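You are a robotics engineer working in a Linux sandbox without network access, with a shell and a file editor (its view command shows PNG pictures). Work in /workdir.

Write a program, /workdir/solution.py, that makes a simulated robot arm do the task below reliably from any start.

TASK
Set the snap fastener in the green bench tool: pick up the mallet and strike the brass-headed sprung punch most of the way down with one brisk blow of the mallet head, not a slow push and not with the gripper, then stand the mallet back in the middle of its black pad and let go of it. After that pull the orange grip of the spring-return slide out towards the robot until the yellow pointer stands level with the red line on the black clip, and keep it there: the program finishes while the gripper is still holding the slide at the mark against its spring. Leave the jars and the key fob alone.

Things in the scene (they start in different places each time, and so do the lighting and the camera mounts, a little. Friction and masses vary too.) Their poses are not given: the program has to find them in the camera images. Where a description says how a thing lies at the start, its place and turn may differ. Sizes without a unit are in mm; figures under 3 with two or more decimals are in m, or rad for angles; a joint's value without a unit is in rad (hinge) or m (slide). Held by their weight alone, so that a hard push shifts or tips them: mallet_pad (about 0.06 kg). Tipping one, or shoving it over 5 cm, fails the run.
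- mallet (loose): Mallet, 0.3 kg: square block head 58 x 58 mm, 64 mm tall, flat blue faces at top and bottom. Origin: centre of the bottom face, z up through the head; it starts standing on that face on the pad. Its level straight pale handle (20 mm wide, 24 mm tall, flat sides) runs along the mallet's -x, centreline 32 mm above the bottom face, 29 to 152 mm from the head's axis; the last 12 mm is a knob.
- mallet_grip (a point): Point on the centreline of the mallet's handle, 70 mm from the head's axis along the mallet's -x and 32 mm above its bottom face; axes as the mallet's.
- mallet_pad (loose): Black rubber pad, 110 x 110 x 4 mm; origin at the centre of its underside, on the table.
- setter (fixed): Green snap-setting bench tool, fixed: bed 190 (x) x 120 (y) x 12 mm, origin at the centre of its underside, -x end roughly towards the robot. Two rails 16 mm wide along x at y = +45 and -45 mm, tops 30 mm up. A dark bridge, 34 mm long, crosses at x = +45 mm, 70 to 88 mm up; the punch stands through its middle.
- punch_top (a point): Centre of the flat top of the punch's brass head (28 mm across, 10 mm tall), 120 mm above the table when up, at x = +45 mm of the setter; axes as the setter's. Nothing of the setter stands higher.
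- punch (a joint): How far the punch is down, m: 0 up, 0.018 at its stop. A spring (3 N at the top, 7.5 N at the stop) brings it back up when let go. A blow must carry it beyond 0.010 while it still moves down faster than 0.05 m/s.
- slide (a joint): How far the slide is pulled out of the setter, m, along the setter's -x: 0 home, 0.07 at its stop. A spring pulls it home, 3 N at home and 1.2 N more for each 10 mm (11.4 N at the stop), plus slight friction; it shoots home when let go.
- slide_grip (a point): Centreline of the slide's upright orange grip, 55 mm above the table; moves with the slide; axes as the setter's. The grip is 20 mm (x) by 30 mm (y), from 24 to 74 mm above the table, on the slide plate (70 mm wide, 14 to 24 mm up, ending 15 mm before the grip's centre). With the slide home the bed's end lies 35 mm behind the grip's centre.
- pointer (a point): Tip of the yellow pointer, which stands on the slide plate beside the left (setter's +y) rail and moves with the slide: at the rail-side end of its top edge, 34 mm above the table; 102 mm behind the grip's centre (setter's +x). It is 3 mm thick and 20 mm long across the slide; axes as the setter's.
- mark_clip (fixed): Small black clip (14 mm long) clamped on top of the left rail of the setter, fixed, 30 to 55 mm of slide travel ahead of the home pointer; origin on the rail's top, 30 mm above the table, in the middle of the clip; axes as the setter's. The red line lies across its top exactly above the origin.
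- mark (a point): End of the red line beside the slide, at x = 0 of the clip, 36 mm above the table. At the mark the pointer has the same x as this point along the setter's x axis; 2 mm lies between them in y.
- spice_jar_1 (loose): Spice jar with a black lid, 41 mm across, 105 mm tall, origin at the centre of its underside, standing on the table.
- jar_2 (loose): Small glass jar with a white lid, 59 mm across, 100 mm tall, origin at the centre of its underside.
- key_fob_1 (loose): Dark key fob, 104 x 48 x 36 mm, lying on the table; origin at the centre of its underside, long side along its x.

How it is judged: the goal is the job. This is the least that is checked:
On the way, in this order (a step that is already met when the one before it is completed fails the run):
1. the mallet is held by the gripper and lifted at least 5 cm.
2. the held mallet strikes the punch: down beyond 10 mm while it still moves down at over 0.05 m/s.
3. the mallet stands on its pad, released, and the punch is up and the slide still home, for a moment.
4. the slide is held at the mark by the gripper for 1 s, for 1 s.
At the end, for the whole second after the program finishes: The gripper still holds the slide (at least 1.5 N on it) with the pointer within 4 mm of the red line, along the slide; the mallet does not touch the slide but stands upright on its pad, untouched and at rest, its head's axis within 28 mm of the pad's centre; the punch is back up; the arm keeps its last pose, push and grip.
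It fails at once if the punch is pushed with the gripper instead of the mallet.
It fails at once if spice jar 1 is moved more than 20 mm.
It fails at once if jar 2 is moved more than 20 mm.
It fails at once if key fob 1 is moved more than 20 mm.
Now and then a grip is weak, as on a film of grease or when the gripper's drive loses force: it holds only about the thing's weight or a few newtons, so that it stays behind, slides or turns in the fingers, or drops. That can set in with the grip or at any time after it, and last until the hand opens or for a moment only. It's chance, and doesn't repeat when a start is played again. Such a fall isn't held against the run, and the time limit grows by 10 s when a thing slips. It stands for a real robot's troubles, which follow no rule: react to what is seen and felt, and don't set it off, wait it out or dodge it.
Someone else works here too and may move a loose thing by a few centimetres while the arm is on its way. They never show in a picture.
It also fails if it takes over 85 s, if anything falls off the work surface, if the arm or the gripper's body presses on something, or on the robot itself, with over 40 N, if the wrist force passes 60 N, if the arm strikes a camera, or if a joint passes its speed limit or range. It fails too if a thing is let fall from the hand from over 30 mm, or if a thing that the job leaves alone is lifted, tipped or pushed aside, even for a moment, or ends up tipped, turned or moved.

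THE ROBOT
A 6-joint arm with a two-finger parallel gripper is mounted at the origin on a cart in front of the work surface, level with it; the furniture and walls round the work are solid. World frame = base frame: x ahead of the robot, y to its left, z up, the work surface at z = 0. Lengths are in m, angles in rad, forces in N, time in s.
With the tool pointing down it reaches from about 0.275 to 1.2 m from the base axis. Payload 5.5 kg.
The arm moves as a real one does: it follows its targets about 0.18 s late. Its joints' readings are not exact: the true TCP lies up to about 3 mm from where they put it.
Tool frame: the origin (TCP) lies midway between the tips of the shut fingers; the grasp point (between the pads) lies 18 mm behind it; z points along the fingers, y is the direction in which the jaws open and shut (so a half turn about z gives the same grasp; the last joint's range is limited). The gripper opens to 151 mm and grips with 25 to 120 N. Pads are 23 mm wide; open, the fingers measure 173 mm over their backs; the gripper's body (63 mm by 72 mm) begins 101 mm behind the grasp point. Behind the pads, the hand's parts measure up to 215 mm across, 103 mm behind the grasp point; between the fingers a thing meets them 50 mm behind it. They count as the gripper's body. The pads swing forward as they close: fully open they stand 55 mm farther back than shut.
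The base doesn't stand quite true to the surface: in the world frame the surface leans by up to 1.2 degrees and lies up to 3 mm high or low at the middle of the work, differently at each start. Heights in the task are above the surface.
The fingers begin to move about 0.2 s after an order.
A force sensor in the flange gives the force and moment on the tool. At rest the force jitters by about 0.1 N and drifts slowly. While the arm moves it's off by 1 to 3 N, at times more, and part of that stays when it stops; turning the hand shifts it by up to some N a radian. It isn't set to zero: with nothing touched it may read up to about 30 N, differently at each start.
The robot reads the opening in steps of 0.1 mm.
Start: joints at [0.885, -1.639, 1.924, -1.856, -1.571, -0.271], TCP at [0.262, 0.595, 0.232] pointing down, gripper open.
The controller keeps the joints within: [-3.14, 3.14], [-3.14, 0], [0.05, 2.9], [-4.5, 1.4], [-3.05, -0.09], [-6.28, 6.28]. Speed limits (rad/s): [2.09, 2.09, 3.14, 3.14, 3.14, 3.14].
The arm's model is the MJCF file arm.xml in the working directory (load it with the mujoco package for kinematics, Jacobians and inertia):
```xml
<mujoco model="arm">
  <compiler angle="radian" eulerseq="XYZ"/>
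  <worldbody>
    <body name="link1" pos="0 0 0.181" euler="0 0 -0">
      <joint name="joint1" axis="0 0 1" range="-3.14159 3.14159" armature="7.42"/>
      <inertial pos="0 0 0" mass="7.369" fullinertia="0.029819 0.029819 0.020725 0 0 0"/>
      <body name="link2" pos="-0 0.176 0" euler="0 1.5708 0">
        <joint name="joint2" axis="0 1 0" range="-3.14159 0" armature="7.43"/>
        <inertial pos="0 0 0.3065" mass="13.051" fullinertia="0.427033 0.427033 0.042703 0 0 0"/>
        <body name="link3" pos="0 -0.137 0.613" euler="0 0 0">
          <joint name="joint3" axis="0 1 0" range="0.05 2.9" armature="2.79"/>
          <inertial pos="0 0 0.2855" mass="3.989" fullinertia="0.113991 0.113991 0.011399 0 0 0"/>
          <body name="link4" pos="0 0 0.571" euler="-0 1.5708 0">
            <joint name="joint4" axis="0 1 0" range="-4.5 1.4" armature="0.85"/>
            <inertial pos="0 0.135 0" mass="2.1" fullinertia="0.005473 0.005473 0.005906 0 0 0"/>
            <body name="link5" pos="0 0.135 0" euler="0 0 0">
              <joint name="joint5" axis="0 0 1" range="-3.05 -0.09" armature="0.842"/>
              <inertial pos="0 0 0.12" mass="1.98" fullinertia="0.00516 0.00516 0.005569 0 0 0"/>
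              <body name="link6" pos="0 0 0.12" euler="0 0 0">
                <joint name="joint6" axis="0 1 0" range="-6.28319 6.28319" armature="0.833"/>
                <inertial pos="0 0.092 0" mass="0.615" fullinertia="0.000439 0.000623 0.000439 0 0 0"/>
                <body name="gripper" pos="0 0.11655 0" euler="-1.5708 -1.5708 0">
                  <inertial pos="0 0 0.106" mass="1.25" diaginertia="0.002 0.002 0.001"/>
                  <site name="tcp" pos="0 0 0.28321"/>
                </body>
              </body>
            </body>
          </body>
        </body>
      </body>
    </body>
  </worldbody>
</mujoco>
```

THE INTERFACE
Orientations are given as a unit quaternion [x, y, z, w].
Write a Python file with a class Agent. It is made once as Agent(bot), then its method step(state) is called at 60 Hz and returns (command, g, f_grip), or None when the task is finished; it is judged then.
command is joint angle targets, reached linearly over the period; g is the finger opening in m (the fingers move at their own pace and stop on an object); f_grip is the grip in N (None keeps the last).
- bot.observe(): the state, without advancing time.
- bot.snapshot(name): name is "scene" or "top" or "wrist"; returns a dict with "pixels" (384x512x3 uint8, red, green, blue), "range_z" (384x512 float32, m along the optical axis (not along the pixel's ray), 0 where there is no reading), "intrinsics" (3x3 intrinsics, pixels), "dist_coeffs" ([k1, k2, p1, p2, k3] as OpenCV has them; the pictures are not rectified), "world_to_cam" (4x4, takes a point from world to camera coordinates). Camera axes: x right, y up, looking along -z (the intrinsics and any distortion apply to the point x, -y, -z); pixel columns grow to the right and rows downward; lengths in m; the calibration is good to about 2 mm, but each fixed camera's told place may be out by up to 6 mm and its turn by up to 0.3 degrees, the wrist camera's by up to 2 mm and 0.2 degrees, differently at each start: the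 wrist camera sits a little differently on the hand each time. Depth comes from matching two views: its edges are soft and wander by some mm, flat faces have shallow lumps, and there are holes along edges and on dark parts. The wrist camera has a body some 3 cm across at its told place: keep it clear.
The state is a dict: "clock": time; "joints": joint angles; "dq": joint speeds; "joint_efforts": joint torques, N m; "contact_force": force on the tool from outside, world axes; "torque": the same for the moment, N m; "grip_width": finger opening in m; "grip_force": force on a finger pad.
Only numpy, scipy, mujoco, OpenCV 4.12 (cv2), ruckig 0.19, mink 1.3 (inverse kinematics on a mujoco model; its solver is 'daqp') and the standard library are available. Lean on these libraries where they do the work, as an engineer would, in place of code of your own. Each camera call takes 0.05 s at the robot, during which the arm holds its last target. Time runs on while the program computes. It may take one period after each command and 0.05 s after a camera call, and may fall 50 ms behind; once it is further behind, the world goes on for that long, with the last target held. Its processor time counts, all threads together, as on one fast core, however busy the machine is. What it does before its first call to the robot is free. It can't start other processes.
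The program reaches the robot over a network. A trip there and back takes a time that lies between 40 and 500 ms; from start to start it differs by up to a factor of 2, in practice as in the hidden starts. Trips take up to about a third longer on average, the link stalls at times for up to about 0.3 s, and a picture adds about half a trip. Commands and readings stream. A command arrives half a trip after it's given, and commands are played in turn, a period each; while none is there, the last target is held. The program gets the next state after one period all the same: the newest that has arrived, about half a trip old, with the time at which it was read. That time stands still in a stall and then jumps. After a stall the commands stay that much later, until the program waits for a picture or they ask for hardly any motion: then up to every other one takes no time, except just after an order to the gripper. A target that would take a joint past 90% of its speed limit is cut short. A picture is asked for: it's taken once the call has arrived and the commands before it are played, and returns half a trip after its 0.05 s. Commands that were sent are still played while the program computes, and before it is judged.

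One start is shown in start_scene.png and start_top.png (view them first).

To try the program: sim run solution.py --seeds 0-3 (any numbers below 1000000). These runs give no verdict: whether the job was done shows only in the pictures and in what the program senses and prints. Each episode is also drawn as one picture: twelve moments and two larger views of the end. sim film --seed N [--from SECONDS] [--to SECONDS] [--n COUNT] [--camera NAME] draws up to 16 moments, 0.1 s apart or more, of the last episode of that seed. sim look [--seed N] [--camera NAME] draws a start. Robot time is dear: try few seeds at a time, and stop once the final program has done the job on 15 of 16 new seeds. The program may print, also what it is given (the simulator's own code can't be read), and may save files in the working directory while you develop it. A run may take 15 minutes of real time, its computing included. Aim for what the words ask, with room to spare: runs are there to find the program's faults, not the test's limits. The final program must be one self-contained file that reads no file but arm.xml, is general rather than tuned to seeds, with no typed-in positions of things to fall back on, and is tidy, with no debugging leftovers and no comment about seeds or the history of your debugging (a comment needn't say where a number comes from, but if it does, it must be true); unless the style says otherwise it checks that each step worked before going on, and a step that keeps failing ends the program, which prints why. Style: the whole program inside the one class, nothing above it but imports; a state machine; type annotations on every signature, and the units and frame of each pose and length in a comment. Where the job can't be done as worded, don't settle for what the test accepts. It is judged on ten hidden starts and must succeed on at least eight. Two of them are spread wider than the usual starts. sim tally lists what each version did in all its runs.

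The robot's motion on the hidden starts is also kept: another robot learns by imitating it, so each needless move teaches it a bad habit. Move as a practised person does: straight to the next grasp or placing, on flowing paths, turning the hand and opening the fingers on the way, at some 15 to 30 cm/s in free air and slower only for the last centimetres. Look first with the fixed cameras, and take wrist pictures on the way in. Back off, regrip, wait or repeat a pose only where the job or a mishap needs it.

View /workdir/start_scene.png

View /workdir/start_top.png

```bash
cd /workdir; ls -la; sim --help; sim run --help; sim look --help; sim film --help; nproc; python -V
```

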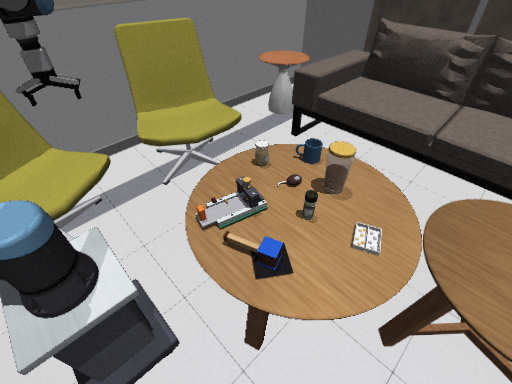

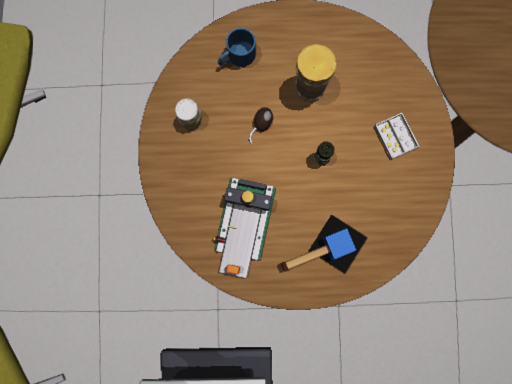

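```text
total 544
drwxr-xr-x  3 agent agent   4096 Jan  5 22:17 .
drwxr-xr-x 23 root  root    4096 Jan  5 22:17 ..
-rw-r--r--  1 agent agent   1917 Jan  1  1970 arm.xml
drwxr-xr-x  2 agent agent   4096 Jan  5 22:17 pics
-rw-r--r--  1 agent agent 321755 Jan  1  1970 start_scene.png
-rw-r--r--  1 agent agent 213520 Jan  1  1970 start_top.png
usage: sim [-h] {run,look,film,tally} ...

positional arguments:
  {run,look,film,tally}

options:
  -h, --help            show this help message and exit
usage: sim run [-h] [--seeds SEEDS] [--film] program

positional arguments:
  program

options:
  -h, --help     show this help message and exit
  --seeds SEEDS
  --film
usage: sim look [-h] [--seed SEED] [--camera CAMERA]

options:
  -h, --help       show this help message and exit
  --seed SEED
  --camera CAMERA
usage: sim film [-h] [--seed SEED] [--from START] [--to STOP] [--n N]
                [--camera CAMERA]

options:
  -h, --help       show this help message and exit
  --seed SEED
  --from START
  --to STOP
  --n N
  --camera CAMERA
4
Python 3.13.15
```

```bash
cd /workdir; ls -la . pics; for s in 1 2 3; do sim look --seed $s; done; sim look --seed 1 --camera wrist; sim tally
```

```text
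.:
total 544
drwxr-xr-x  3 agent agent   4096 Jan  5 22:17 .
drwxr-xr-x 23 root  root    4096 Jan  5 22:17 ..
-rw-r--r--  1 agent agent   1917 Jan  1  1970 arm.xml
drwxr-xr-x  2 agent agent   4096 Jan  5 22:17 pics
-rw-r--r--  1 agent agent 321755 Jan  1  1970 start_scene.png
-rw-r--r--  1 agent agent 213520 Jan  1  1970 start_top.png

pics:
total 8
drwxr-xr-x 2 agent agent 4096 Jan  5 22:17 .
drwxr-xr-x 3 agent agent 4096 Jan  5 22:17 ..
picture: /workdir/pics/look_1.png
picture: /workdir/pics/look_2.png
picture: /workdir/pics/look_3.png
picture: /workdir/pics/look_4.png
no runs yet
```

```bash
cd /workdir; python -c "
import cv2
for i in range(1,5): print(cv2.imread(f'pics/look_{i}.png').shape)"
mkdir -p data
cat > grab.py <<'E'
import numpy as np, pickle, time, os
class Agent:
    def __init__(s,bot): s.bot=bot
    def step(s,st):
        d={'st':st}
        for n in ('top','scene','wrist'):
            d[n]=s.bot.snapshot(n); print(n,s.bot.observe()['clock'])
        print(st)
        f='data/g_%d.pkl'%(int(abs(d['top']['world_to_cam']).sum()*1e7)%1000000)
        pickle.dump(d,open(f,'wb')); print(f)
        return None
E
sim run grab.py --seeds 0-7; ls data
```

View /workdir/pics/look_1.png

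```text
(384, 512, 3)
(384, 512, 3)
(384, 512, 3)
(384, 512, 3)
seed 0: ran (2.07 s)
  peaks (forces smoothed over 0.04 s; joint_speed as a share of its limit): {'wrist_N': 0.03, 'joint_speed': 0.0}
  printed:
    top 0.1833
    scene 0.4417
    wrist 0.7
    {'clock': 0.0, 'joints': array([ 0.88499844, -1.6387007 ,  1.92420279, -1.85629938, -1.57079847,
           -0.27100407]), 'dq': array([ 4.74865354e-04, -3.06742723e-04, -3.75756028e-04, -9.71999592e-04,
           -2.23433465e-04, -3.44400268e-05]), 'joint_efforts': array([-9.89153778e-03, -4.07288050e+01, -4.70849030e+01, -4.52566404e+00,
           -1.29162961e-02,  8.82510313e-03]), 'contact_force': array([  4.19238438,   7.61192447, -12.72153269]), 'torque': array([ 0.17945967, -0.23932317, -0.08357192]), 'grip_force': 0.0, 'grip_width': 0.150756}
    data/g_693813.pkl
seed 1: ran (2.07 s)
  peaks (forces smoothed over 0.04 s; joint_speed as a share of its limit): {'wrist_N': 0.03, 'joint_speed': 0.0}
  printed:
    top 0.1833
    scene 0.45
    wrist 0.7083
    {'clock': 0.0, 'joints': array([ 0.88500036, -1.63869888,  1.9242002 , -1.85630137, -1.5707978 ,
           -0.27099897]), 'dq': array([-0.00013311,  0.00025895, -0.0009174 , -0.000249  ,  0.00068623,
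            0.00091643]), 'joint_efforts': array([-8.73153596e-01, -3.91125229e+01, -4.73765187e+01, -4.58387060e+00,
           -3.85477318e-03,  2.03178442e-02]), 'contact_force': array([ 1.01036763, -7.57454634, -3.28899587]), 'torque': array([-0.07601853,  0.03331738, -0.09271237]), 'grip_force': 0.0, 'grip_width': 0.150756}
    data/g_154207.pkl
seed 2: ran (2.07 s)
  peaks (forces smoothed over 0.04 s; joint_speed as a share of its limit): {'wrist_N': 0.05, 'joint_speed': 0.0}
  printed:
    top 0.1917
    scene 0.45
    wrist 0.7083
    {'clock': 0.0, 'joints': array([ 0.885003  , -1.63869888,  1.92420147, -1.85629962, -1.57079994,
           -0.27099775]), 'dq': array([-0.00030295, -0.00050955,  0.00061465,  0.00015575,  0.00103237,
           -0.00041064]), 'joint_efforts': array([ 1.96290348e-01, -4.11554615e+01, -4.70124164e+01, -4.51166088e+00,
           -7.10713346e-03, -1.57369713e-02]), 'contact_force': array([ -0.3174397 ,  -2.6250225 , -11.00187101]), 'torque': array([ 0.10392864,  0.14532509, -0.03701267]), 'grip_force': 0.0, 'grip_width': 0.150756}
    data/g_478020.pkl
seed 3: ran (1.94 s)
  peaks (forces smoothed over 0.04 s; joint_speed as a share of its limit): {'wrist_N': 0.03, 'joint_speed': 0.0}
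  printed:
    top 0.1667
    scene 0.375
    wrist 0.5917
    {'clock': 0.0, 'joints': array([ 0.88500103, -1.63869917,  1.92419971, -1.85630007, -1.57079515,
           -0.27100002]), 'dq': array([-0.00038549,  0.00050259, -0.00046793,  0.00092227, -0.0006184 ,
           -0.00029265]), 'joint_efforts': array([ 1.03151537e+00, -4.15229618e+01, -4.69493393e+01, -4.47391216e+00,
            5.91334820e-02, -3.09277552e-03]), 'contact_force': array([3.6895144 , 0.2025901 , 0.76923377]), 'torque': array([ 0.00416405, -0.05024119, -0.02117549]), 'grip_force': 0.0, 'grip_width': 0.150756}
    data/g_923993.pkl
seed 4: ran (2.18 s)
  peaks (forces smoothed over 0.04 s; joint_speed as a share of its limit): {'wrist_N': 0.04, 'joint_speed': 0.0}
  printed:
    top 0.2167
    scene 0.5083
    wrist 0.8
    {'clock': 0.0, 'joints': array([ 0.88500072, -1.63869875,  1.92420107, -1.85629844, -1.57079734,
           -0.27100016]), 'dq': array([ 7.96137465e-05,  3.27649638e-04, -5.37954349e-04, -5.76968984e-04,
           -6.70527969e-04,  2.98077069e-04]), 'joint_efforts': array([-6.29404584e-01, -3.92499435e+01, -4.73793955e+01, -4.57502305e+00,
           -2.87693967e-02, -1.20258746e-02]), 'contact_force': array([-9.42894715, -0.98640628, -2.73842491]), 'torque': array([ 0.00119172,  0.29250482, -0.10207714]), 'grip_force': 0.0, 'grip_width': 0.150756}
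    data/g_187215.pkl
seed 5: ran (2.09 s)
  peaks (forces smoothed over 0.04 s; joint_speed as a share of its limit): {'wrist_N': 0.03, 'joint_speed': 0.0}
  printed:
    top 0.1917
    scene 0.45
    wrist 0.725
    {'clock': 0.0, 'joints': array([ 0.88500114, -1.63870091,  1.92420051, -1.85630294, -1.57079707,
           -0.27100268]), 'dq': array([ 0.00023503,  0.00113075, -0.00064408, -0.00044647,  0.00019687,
           -0.00044487]), 'joint_efforts': array([-6.05443640e-03, -4.12192986e+01, -4.70355204e+01, -4.49234798e+00,
           -4.84737687e-02,  1.02545410e-02]), 'contact_force': array([ 1.55639226, -8.88566382, -1.80447977]), 'torque': array([-0.53602757, -0.16962205,  0.36776761]), 'grip_force': 0.0, 'grip_width': 0.150756}
    data/g_416236.pkl
seed 6: ran (2.07 s)
  peaks (forces smoothed over 0.04 s; joint_speed as a share of its limit): {'wrist_N': 0.05, 'joint_speed': 0.0}
  printed:
    top 0.1917
    scene 0.4417
    wrist 0.7
    {'clock': 0.0, 'joints': array([ 0.88499824, -1.63870116,  1.92420035, -1.85630068, -1.57080053,
           -0.27099775]), 'dq': array([-3.85756940e-04,  9.79740416e-04,  3.95498796e-06, -2.15953898e-04,
           -1.57470260e-04,  6.34076885e-05]), 'joint_efforts': array([-7.62930538e-01, -3.95679720e+01, -4.73149950e+01, -4.54286924e+00,
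           -8.69944451e-03,  9.78457765e-03]), 'contact_force': array([-3.78932526, 10.27106929,  1.10649697]), 'torque': array([0.27061709, 0.09026254, 0.055544  ]), 'grip_force': 0.0, 'grip_width': 0.150756}
    data/g_170316.pkl
seed 7: ran (1.95 s)
  peaks (forces smoothed over 0.04 s; joint_speed as a share of its limit): {'wrist_N': 0.04, 'joint_speed': 0.0}
  printed:
    top 0.1667
    scene 0.3833
    wrist 0.6
    {'clock': 0.0, 'joints': array([ 0.88499881, -1.63869882,  1.92419997, -1.85630362, -1.57079747,
           -0.27100214]), 'dq': array([-3.60061188e-04,  1.15299254e-05,  1.75933938e-04,  1.11556345e-04,
            1.32146517e-03, -6.69129089e-04]), 'joint_efforts': array([ 5.08754050e-01, -4.16061859e+01, -4.69428926e+01, -4.44383426e+00,
           -1.36549825e-02, -3.05961543e-02]), 'contact_force': array([ 2.18651657, -7.18699655,  0.74279522]), 'torque': array([-0.15079609, -0.04860885, -0.00345797]), 'grip_force': 0.0, 'grip_width': 0.150756}
    data/g_816920.pkl
8 run
g_154207.pkl
g_170316.pkl
g_187215.pkl
g_416236.pkl
g_478020.pkl
g_693813.pkl
g_816920.pkl
g_923993.pkl
```

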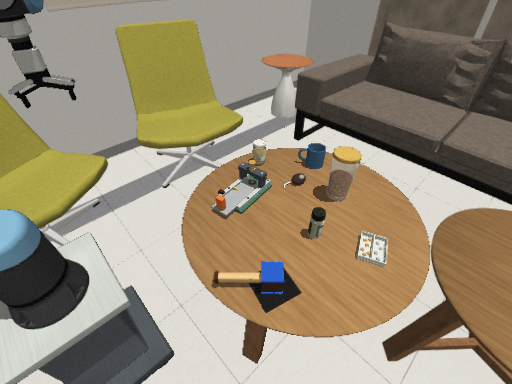

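```bash
cd /workdir; i=0; for n in 693813 154207 478020 923993 187215 416236 170316 816920; do mv data/g_$n.pkl data/s$i.pkl; i=$((i+1)); done
cat > v.py <<'E'
import pickle,numpy as np,cv2,mujoco
np.set_printoptions(precision=4,suppress=True)
D=[pickle.load(open(f'data/s{i}.pkl','rb')) for i in range(8)]
m=mujoco.MjModel.from_xml_path('arm.xml');dd=mujoco.MjData(m)
for d in D[:3]:
  for n in('top','scene','wrist'):
    print(n,d[n].keys(),d[n]['intrinsics'],d[n]['dist_coeffs'],np.linalg.inv(d[n]['world_to_cam']),sep='\n')
  dd.qpos[:]=d['st']['joints'];mujoco.mj_forward(m,dd)
  T=np.eye(4);T[:3,:3]=dd.site_xmat[0].reshape(3,3);T[:3,3]=dd.site_xpos[0]
  print('tcp',T,'cam in tool',np.linalg.inv(T)@np.linalg.inv(d['wrist']['world_to_cam']),sep='\n')
im=np.vstack([np.hstack([D[r*4+c]['top']['pixels'][:340,110:490] for c in range(4)]) for r in range(2)])
cv2.imwrite('pics/a.png',im[...,::-1])
t=D[0]['top']
a=cv2.resize(t['pixels'][160:300,190:390,::-1],None,fx=5,fy=5,interpolation=cv2.INTER_NEAREST)
z=t['range_z'][160:300,190:390];zz=np.median(z)
b=cv2.applyColorMap(np.clip((zz-z+.02)/.15*255,0,255).astype('u1'),cv2.COLORMAP_TURBO);b[z==0]=0
cv2.imwrite('pics/b.png',np.vstack([a,cv2.resize(b,None,fx=5,fy=5,interpolation=cv2.INTER_NEAREST)]))
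E
python v.py
```

View /workdir/pics/a.png

View /workdir/pics/b.png

View /workdir/pics/look_4.png

```text
top
dict_keys(['pixels', 'range_z', 'intrinsics', 'dist_coeffs', 'world_to_cam'])
[[560.6503   0.     259.6928]
 [  0.     560.6503 192.4269]
 [  0.       0.       1.    ]]
[-0.1634  0.      0.      0.      0.    ]
[[ 0.0026  0.9913 -0.1317  0.4419]
 [-1.      0.0014 -0.0093 -0.1564]
 [-0.0091  0.1318  0.9912  1.4025]
 [ 0.      0.      0.      1.    ]]
scene
dict_keys(['pixels', 'range_z', 'intrinsics', 'dist_coeffs', 'world_to_cam'])
[[256.2054   0.     255.6164]
 [  0.     256.2054 189.5026]
 [  0.       0.       1.    ]]
[-0.0401  0.      0.      0.      0.    ]
[[ 0.7246  0.469  -0.505   0.1672]
 [-0.6883  0.4565 -0.5637 -0.6443]
 [-0.0339  0.7561  0.6536  0.6427]
 [ 0.      0.      0.      1.    ]]
wrist
dict_keys(['pixels', 'range_z', 'intrinsics', 'dist_coeffs', 'world_to_cam'])
[[388.1812   0.     253.6331]
 [  0.     388.1812 192.8282]
 [  0.       0.       1.    ]]
[-0.0277  0.      0.      0.      0.    ]
[[ 0.9143  0.3802  0.1395  0.3126]
 [-0.405   0.858   0.3159  0.6747]
 [ 0.0005 -0.3453  0.9385  0.4563]
 [ 0.      0.      0.      1.    ]]
tcp
[[ 0.403   0.9152  0.      0.262 ]
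 [ 0.9152 -0.403  -0.      0.5949]
 [-0.      0.     -1.      0.232 ]
 [ 0.      0.      0.      1.    ]]
cam in tool
[[-0.0022  0.9385  0.3453  0.0934]
 [ 1.      0.0022  0.0003  0.0142]
 [-0.0005  0.3453 -0.9385 -0.2243]
 [ 0.      0.      0.      1.    ]]
top
dict_keys(['pixels', 'range_z', 'intrinsics', 'dist_coeffs', 'world_to_cam'])
[[560.6503   0.     259.6928]
 [  0.     560.6503 192.4269]
 [  0.       0.       1.    ]]
[-0.1634  0.      0.      0.      0.    ]
[[-0.0191  0.9957 -0.0912  0.4643]
 [-0.9998 -0.0185  0.0077 -0.15  ]
 [ 0.006   0.0913  0.9958  1.3975]
 [ 0.      0.      0.      1.    ]]
scene
dict_keys(['pixels', 'range_z', 'intrinsics', 'dist_coeffs', 'world_to_cam'])
[[256.2054   0.     255.6164]
 [  0.     256.2054 189.5026]
 [  0.       0.       1.    ]]
[-0.0401  0.      0.      0.      0.    ]
[[ 0.727   0.4626 -0.5075  0.1939]
 [-0.6865  0.474  -0.5514 -0.618 ]
 [-0.0145  0.7492  0.6621  0.6552]
 [ 0.      0.      0.      1.    ]]
wrist
dict_keys(['pixels', 'range_z', 'intrinsics', 'dist_coeffs', 'world_to_cam'])
[[388.1812   0.     253.6331]
 [  0.     388.1812 192.8282]
 [  0.       0.       1.    ]]
[-0.0277  0.      0.      0.      0.    ]
[[ 0.9143  0.3802  0.1395  0.3126]
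 [-0.405   0.858   0.3159  0.6747]
 [ 0.0005 -0.3453  0.9385  0.4563]
 [ 0.      0.      0.      1.    ]]
tcp
[[ 0.403   0.9152  0.      0.262 ]
 [ 0.9152 -0.403  -0.      0.5949]
 [-0.      0.     -1.      0.232 ]
 [ 0.      0.      0.      1.    ]]
cam in tool
[[-0.0022  0.9385  0.3453  0.0934]
 [ 1.      0.0022  0.0003  0.0142]
 [-0.0005  0.3453 -0.9385 -0.2243]
 [ 0.      0.      0.      1.    ]]
top
dict_keys(['pixels', 'range_z', 'intrinsics', 'dist_coeffs', 'world_to_cam'])
[[560.6503   0.     259.6928]
 [  0.     560.6503 192.4269]
 [  0.       0.       1.    ]]
[-0.1634  0.      0.      0.      0.    ]
[[-0.0292  0.9908 -0.1319  0.4224]
 [-0.9994 -0.0316 -0.0165 -0.1788]
 [-0.0205  0.1313  0.9911  1.4227]
 [ 0.      0.      0.      1.    ]]
scene
dict_keys(['pixels', 'range_z', 'intrinsics', 'dist_coeffs', 'world_to_cam'])
[[256.2054   0.     255.6164]
 [  0.     256.2054 189.5026]
 [  0.       0.       1.    ]]
[-0.0401  0.      0.      0.      0.    ]
[[ 0.732   0.4482 -0.5131  0.16  ]
 [-0.6813  0.4763 -0.5558 -0.6464]
 [-0.0047  0.7565  0.654   0.645 ]
 [ 0.      0.      0.      1.    ]]
wrist
dict_keys(['pixels', 'range_z', 'intrinsics', 'dist_coeffs', 'world_to_cam'])
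[[388.1812   0.     253.6331]
 [  0.     388.1812 192.8282]
 [  0.       0.       1.    ]]
[-0.0277  0.      0.      0.      0.    ]
[[ 0.9143  0.3802  0.1395  0.3126]
 [-0.405   0.858   0.3159  0.6747]
 [ 0.0005 -0.3453  0.9385  0.4563]
 [ 0.      0.      0.      1.    ]]
tcp
[[ 0.403   0.9152  0.      0.262 ]
 [ 0.9152 -0.403  -0.      0.5949]
 [-0.      0.     -1.      0.232 ]
 [ 0.      0.      0.      1.    ]]
cam in tool
[[-0.0022  0.9385  0.3453  0.0934]
 [ 1.      0.0022  0.0003  0.0142]
 [-0.0005  0.3453 -0.9385 -0.2243]
 [ 0.      0.      0.      1.    ]]
```

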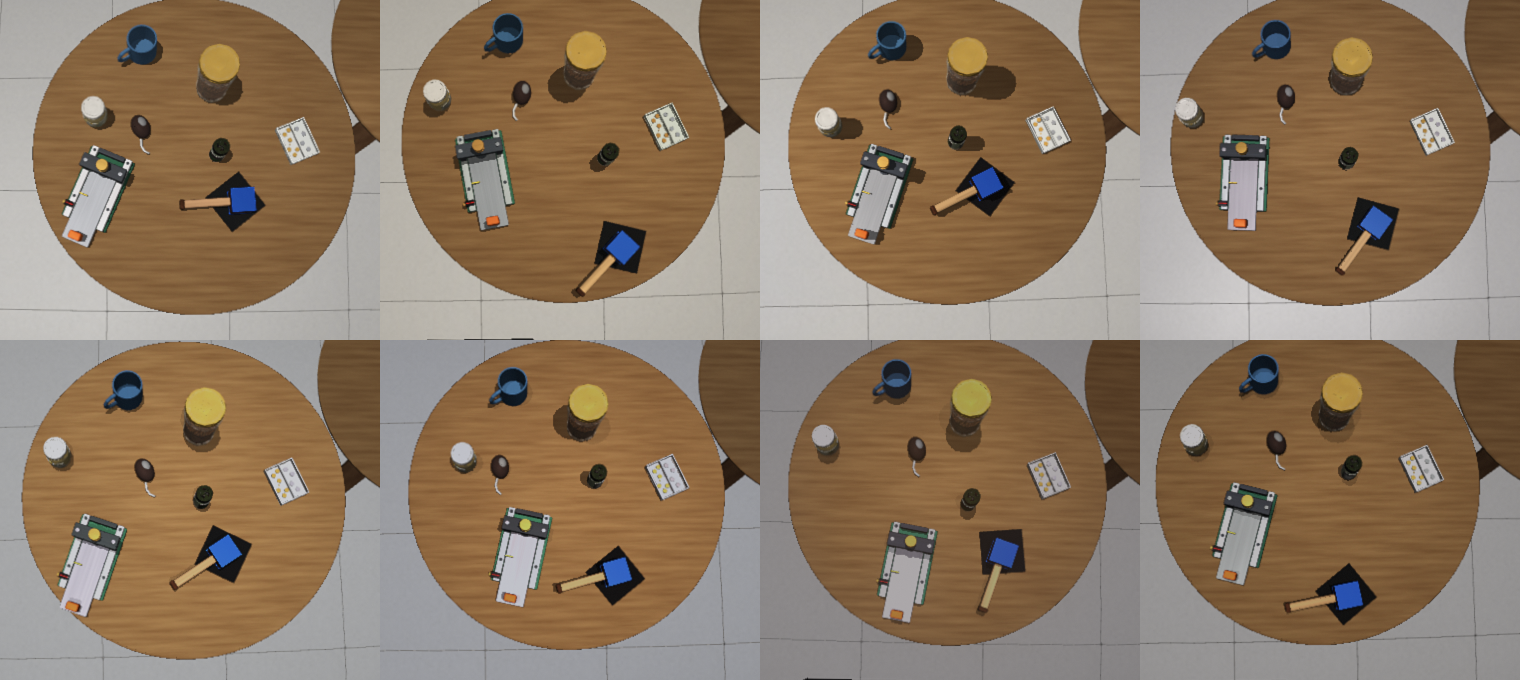

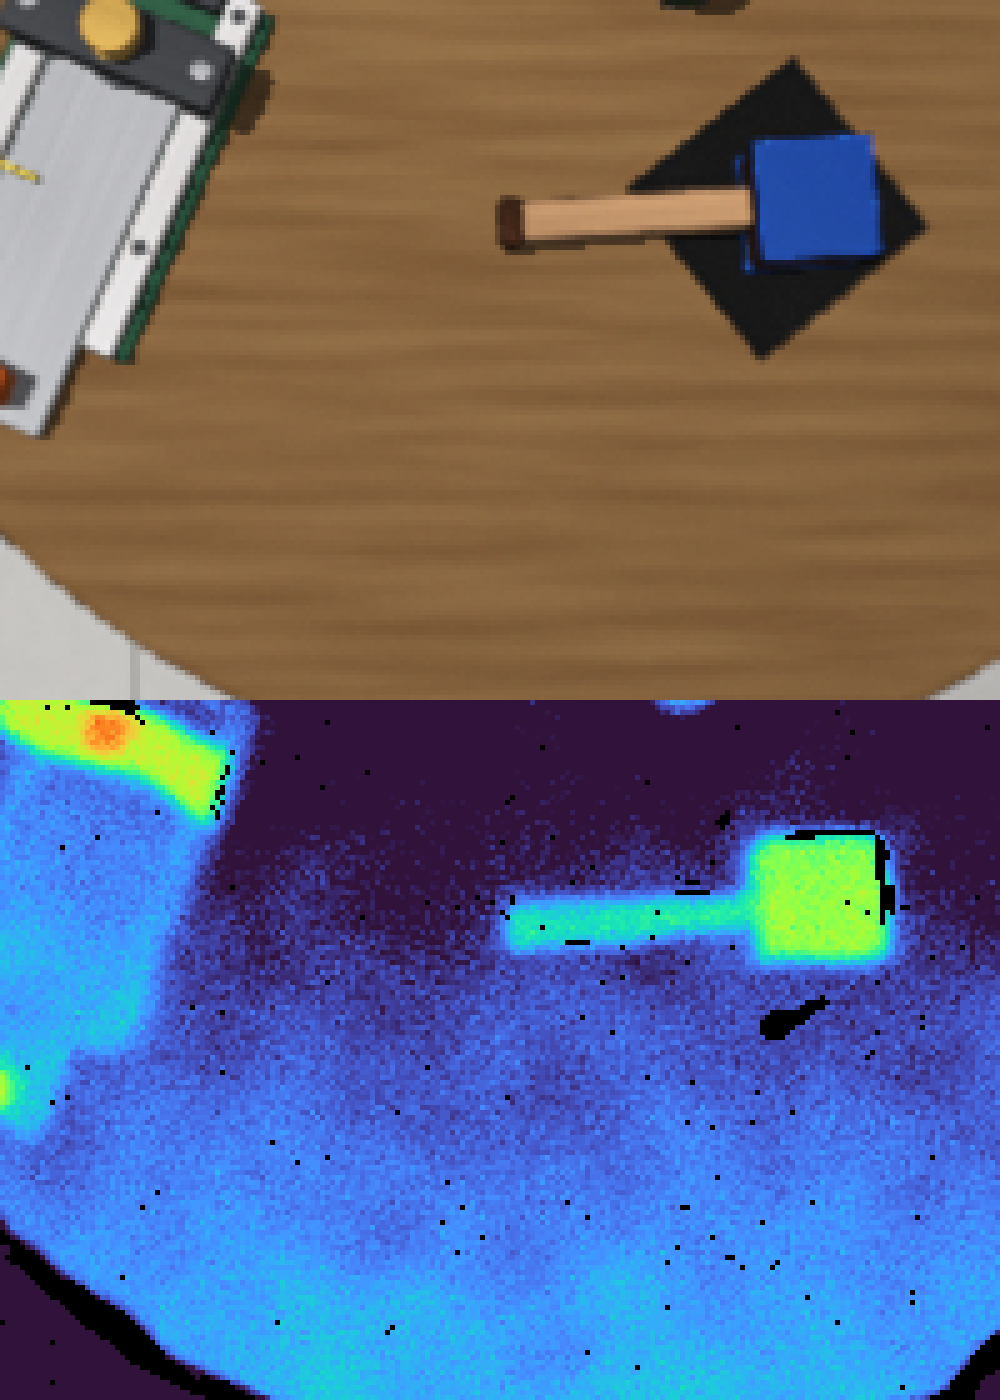

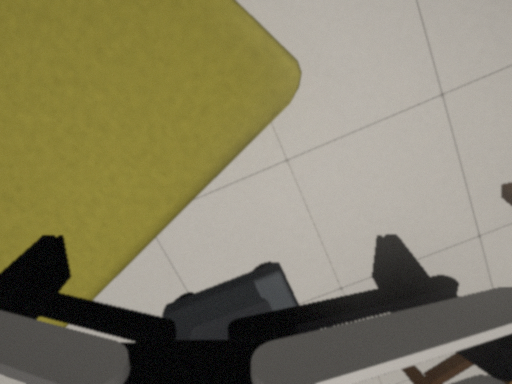

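```bash
cd /workdir; cat > lib.py <<'E'
import numpy as np,cv2,pickle
np.set_printoptions(precision=4,suppress=True,linewidth=160)
def cloud(s):
    v,u=np.mgrid[:384,:512]
    n=cv2.undistortPoints(np.stack([u,v],-1).reshape(-1,1,2).astype('f8'),s['intrinsics'],np.array(s['dist_coeffs'])).reshape(384,512,2)
    r=np.dstack([n[...,0],-n[...,1],-np.ones((384,512))]);T=np.linalg.inv(s['world_to_cam'])
    r=r@T[:3,:3].T; P=T[:3,3]+r*s['range_z'][...,None];P[s['range_z']==0]=np.nan
    return P,r,T[:3,3]
def plane(P):
    p=P[(abs(P[...,2])<.03)&(P[...,0]>.25)];k=np.ones(len(p),bool);A=np.c_[p[:,:2],np.ones(len(p))]
    for t in(.015,.008,.005,.003,.003):
        c=np.linalg.lstsq(A[k],p[k,2],rcond=None)[0];k=abs(A@c-p[:,2])<t
    return c,np.std((A@c-p[:,2])[k])
E
cat > v.py <<'E'
from lib import *
for i in range(8):
  d=pickle.load(open(f'data/s{i}.pkl','rb'))
  for n in('top','scene'):
    P,r,o=cloud(d[n]);c,sd=plane(P);h=P[...,2]-P[...,:2]@c[:2]-c[2]
    hsv=cv2.cvtColor(d[n]['pixels'],cv2.COLOR_RGB2HSV);H,S,V=hsv.transpose(2,0,1)
    print(i,n,c,c@[.65,-.15,1],sd)
    if n=='top':
     for nm,m in dict(blue=(H>104)&(H<125)&(S>150)&(V>70)&(h>.04),orange=(H>3)&(H<16)&(S>150)&(h>.045)&(h<.09),brass=(H>14)&(H<35)&(S>100)&(h>.1)&(h<.135)).items():
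      k,l,st,_=cv2.connectedComponentsWithStats(m.astype('u1'))
      for j in range(1,k):
        if st[j,4]>20: print('   ',nm,st[j,4],P[l==j].mean(0),np.median(h[l==j]).round(4),np.median(hsv[l==j],0))
E
python v.py; python -c "
import mink,inspect;print(inspect.signature(mink.solve_ik));print(inspect.signature(mink.FrameTask))"
```

```text
0 top [-0.004   0.0158  0.0114] 0.006433499800274458 0.0016672990472286337
    blue 573 [ 0.6035 -0.368   0.0689] 0.0673 [111. 203. 166.]
    orange 90 [0.5162 0.0332 0.0701] 0.0613 [ 11. 192. 231.]
    brass 61 [ 0.6751 -0.0302  0.1189] 0.1105 [ 20. 149. 218.]
0 scene [-0.0082  0.0177  0.0147] 0.00674705838722078 0.001515623549905642
1 top [-0.0199  0.0048  0.0131] -0.0004892292439529246 0.0016646712400866194
    blue 531 [ 0.4502 -0.3779  0.0646] 0.0646 [110. 193. 179.]
    orange 82 [ 0.5215 -0.0672  0.0645] 0.0637 [ 11. 200. 219.]
    brass 86 [ 0.6946 -0.0407  0.1106] 0.1125 [ 17. 163. 182.]
1 scene [-0.0139  0.0102  0.0081] -0.0024938808865420624 0.0015580700067442377
2 top [0.0029 0.0182 0.0024] 0.0015597624351123198 0.0016771074978328322
    blue 509 [ 0.6225 -0.3459  0.0622] 0.0663 [111. 201. 167.]
    orange 88 [ 0.5067 -0.0353  0.0638] 0.0619 [ 11. 196. 227.]
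    brass 83 [ 0.6711 -0.0959  0.1117] 0.1092 [ 19. 156. 224.]
2 scene [-0.0007  0.0213  0.0006] -0.003053171088406032 0.0015288939155681791
3 top [ 0.0166  0.0042 -0.0076] 0.002580075513712382 0.0016617983955642954
    blue 549 [ 0.5222 -0.3628  0.0624] 0.065 [110. 175. 179.]
    orange 86 [ 0.5255 -0.0359  0.0632] 0.0629 [ 11.  192.  228.5]
    brass 81 [ 0.6974 -0.0414  0.1143] 0.1101 [ 19. 157. 176.]
3 scene [ 0.0128  0.002  -0.0105] -0.002471441517619072 0.0015636449345609264
4 top [-0.0164  0.0001  0.0118] 0.0011679564168309616 0.0016652743487033596
    blue 530 [ 0.5742 -0.3431  0.0646] 0.0645 [109. 192. 200.]
    orange 37 [0.4562 0.0186 0.0607] 0.0578 [ 12. 196. 177.]
    brass 106 [ 0.6187 -0.0347  0.114 ] 0.1135 [ 24. 146. 201.]
4 scene [-0.0131  0.0032  0.0166] 0.007554996381378921 0.001549507607123286
5 top [-0.0036  0.0195 -0.0014] -0.006689864734225942 0.0016671041363903478
    blue 513 [ 0.5081 -0.369   0.0546] 0.0668 [110. 187. 194.]
    orange 36 [ 0.4531 -0.1022  0.0562] 0.0611 [ 13.  188.5 183.5]
    brass 76 [ 0.624  -0.149   0.1062] 0.1135 [ 29. 136. 192.]
5 scene [-0.0051  0.0181  0.0026] -0.0034720647808161678 0.0015364849758024216
6 top [-0.0157  0.0035  0.0146] 0.003896431708928833 0.0016658850964461447
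    blue 546 [ 0.5541 -0.3957  0.0694] 0.0664 [112. 175. 160.]
    orange 37 [ 0.3996 -0.1387  0.0669] 0.0592 [ 13. 179. 164.]
    brass 54 [ 0.6815 -0.309   0.1071] 0.1041 [ 24. 108.  47.]
    brass 85 [ 0.5686 -0.1669  0.1195] 0.1146 [ 25. 137. 169.]
6 scene [-0.0134  0.0097  0.0143] 0.004162227912701804 0.001539246050271082
7 top [ 0.0119  0.0207 -0.0003] 0.0042881405154489675 0.0016748806934954895
    blue 577 [ 0.4441 -0.3154  0.0642] 0.068 [111. 197. 177.]
    orange 75 [ 0.497  -0.0386  0.0674] 0.0646 [ 15. 191. 181.]
    brass 88 [ 0.6649 -0.0822  0.1152] 0.1096 [ 26. 141. 185.]
7 scene [0.0012 0.0196 0.0026] 0.0004199232000696557 0.0015345732981027133
(configuration: mink.configuration.Configuration, tasks: Sequence[mink.tasks.task.BaseTask], dt: float, solver: str, damping: float = 1e-12, safety_break: bool = False, limits: Optional[Sequence[mink.limits.limit.Limit]] = None, constraints: Optional[Sequence[mink.tasks.task.Task]] = None, **kwargs) -> numpy.ndarray
(frame_name: 'str | int', frame_type: 'str', position_cost: 'npt.ArrayLike', orientation_cost: 'npt.ArrayLike', gain: 'float' = 1.0, lm_damping: 'float' = 0.0)
```

```bash
cd /workdir; cat lib.py > probe.py; cat >> probe.py <<'E'
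import mujoco,mink,time
class Agent:
    def __init__(s,bot):
        s.bot=bot;s.m=mujoco.MjModel.from_xml_path('arm.xml');s.c=mink.Configuration(s.m);s.t=mink.FrameTask('tcp','site',1,1)
        s.gen=s.run();s.log=[];s.pics={};s.g=.15;s.f=100;s.tag=''
    def step(s,st):
        s.st=st
        try: next(s.gen)
        except StopIteration:
            pickle.dump((s.log,s.pics),open('data/probe.pkl','wb'));return None
        s.log.append((st,s.c.q.copy(),s.p.copy(),s.g,s.tag));return s.c.q.copy(),s.g,s.f
    def set(s,p):
        s.p=np.array(p);c,n=np.cos(p[3]),np.sin(p[3])
        s.t.set_target(mink.SE3.from_rotation_and_translation(mink.SO3.from_matrix(np.array([[c,n,0],[n,-c,0],[0,0,-1.]])),s.p[:3]))
        for _ in range(2): s.c.integrate_inplace(mink.solve_ik(s.c,[s.t],1,'daqp',1e-9),1)
    def go(s,p,T,w=.5):
        a=s.p.copy();n=int(T*60)
        for i in range(1,n+1):
            u=i/n;s.set(a+(np.array(p)-a)*(10*u**3-15*u**4+6*u**5));yield
        for i in range(int(w*60)):yield
    def pic(s,k,n='wrist'): s.pics[k]=s.bot.snapshot(n);s.pics[k]['st']=s.bot.observe();s.pics[k]['p']=s.p.copy()
    def run(s):
        s.c.update(s.st['joints']);s.p=np.array([.262,.5949,.232,np.arctan2(.9152,.403)])
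        hd=np.array([.6035,-.368]);yaw=np.radians(-86);u=np.array([np.cos(yaw),np.sin(yaw)]);g=hd-.07*u
        gr=np.array([.5162,.0332]);pu=np.array([.6751,-.0302]);sy=np.arctan2(*(pu-gr)[::-1])
        s.g=.07
        yield from s.go([*gr,.14,sy-np.pi/2],3.5);s.pic('slide_hover')
        s.g=.02
        yield from s.go([*(gr-.3*(pu-gr)),.045,sy-np.pi/2],1.5);s.pic('slide_low')
        yield from s.go([*(gr-.3*(pu-gr)),.16,sy-np.pi/2],1,0)
        s.g=.07
        yield from s.go([*g,.13,yaw],2,0);s.pic('hover0');s.pic('hover1');s.pic('hover2')
        s.tag='step'
        yield from s.go([*g,.08,yaw],.4,.8)
        yield from s.go([*g,.13,yaw],.3,.8)
        s.tag=''
        P,r,o=cloud(s.pics['hover2']);c,_=plane(P);print(c)
        hsv=cv2.cvtColor(s.pics['hover2']['pixels'],cv2.COLOR_RGB2HSV);H,S,V=hsv.transpose(2,0,1);h=P[...,2]-P[...,:2]@c[:2]-c[2]
        hd=P[(H>100)&(H<125)&(S>120)&(h>.06)&(h<.08)].mean(0)[:2]
        hn=P[(H<30)&(V>100)&(h>.04)&(h<.06)&(np.linalg.norm(P[...,:2]-g,axis=-1)<.04)].mean(0)[:2]
        u=(hd-hn)/np.linalg.norm(hd-hn);yaw=np.arctan2(u[1],u[0]);g=hd-.07*u;z=c@[*g,1];print(hd,yaw,z)
        yield from s.go([*g,z+.018,yaw],1.2);s.pic('low');s.g=0;s.tag='close'
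        yield from s.go(s.p,1.2);s.pic('closed');s.tag='lift'
        yield from s.go([*g,.17,yaw],1.2);s.pic('lifted');s.tag=''
        yield from s.go([*(pu-.07*u+[-.08,0]),.17,yaw],1.8);s.pic('punch_side');s.pic('top','top');s.pic('scene','scene')
        yield from s.go([*(g+[-.09,0]),.15,yaw],1.8);s.pic('pad_side')
        yield from s.go([*g,.05,yaw],1,0);s.tag='place'
        yield from s.go([*g,z+.018,yaw],1.2);s.g=.07;s.tag='open'
        yield from s.go(s.p,1)
E
sim run probe.py --seeds 0
cat > v.py <<'E'
from lib import *
L,P=pickle.load(open('data/probe.pkl','rb'))
ks=['slide_hover','slide_low','hover0','low','closed','lifted','punch_side','pad_side','top','scene','hover2','hover1']
cv2.imwrite('pics/a.png',np.vstack([np.hstack([P[k]['pixels'][...,::-1] for k in ks[r*3:r*3+3]]) for r in range(4)]))
o=[]
for k in ks[:9]:
  X,r,_=cloud(P[k]);c,sd=plane(X);print(k,c,c@[.6,-.2,1],sd);h=X[...,2]-X[...,:2]@c[:2]-c[2]
  b=cv2.applyColorMap(np.clip(np.nan_to_num(h+.01)/.15*255,0,255).astype('u1'),cv2.COLORMAP_TURBO);b[np.isnan(h)]=0;o.append(b)
cv2.imwrite('pics/b.png',np.vstack([np.hstack(o[r*3:r*3+3]) for r in range(3)]))
for k in('hover0','hover1','hover2'):print(np.linalg.inv(P[k]['world_to_cam'])[:3,3],P[k]['st']['clock'])
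E
python v.py
```

View /workdir/pics/a.png

View /workdir/pics/b.png

```text
seed 0: ran (30.15 s, 0.05 s of it while the program computed)
  peaks (forces smoothed over 0.04 s; joint_speed as a share of its limit): {'wrist_N': 23.16, 'joint_speed': 0.33}
  printed:
    [-0.0019  0.0094  0.0055]
    [ 0.6014 -0.3702] -1.4983953918507642 0.0015646194970035101
seed 0 drawn, picture: /workdir/pics/film_9_0.png
1 run
slide_hover [0.0004 0.0068 0.0054] 0.00423006522415401 0.000859303053525822
slide_low [0.0009 0.0063 0.0053] 0.004634578060880694 0.0007714581653448053
hover0 [-0.0019  0.0094  0.0055] 0.0025022281596910867 0.0008495803322821413
low [-0.0018  0.0088  0.0053] 0.002495605923909795 0.0007845553061582885
closed [-0.0018  0.009   0.0054] 0.0024548138128912037 0.0007696666760436347
lifted [-0.0019  0.0098  0.0056] 0.002528266318663752 0.0008712458752485785
punch_side [0.0001 0.0076 0.0051] 0.0036754971692167454 0.0008781251786645398
pad_side [-0.0011  0.0083  0.005 ] 0.002725843891927559 0.0009669500339747596
top [-0.0044  0.016   0.0119] 0.006050615933363247 0.0016589823915829198
[ 0.5895 -0.3894  0.3545] 9.7417
[ 0.5909 -0.3922  0.3543] 9.9917
[ 0.591  -0.3924  0.3543] 10.2583
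```

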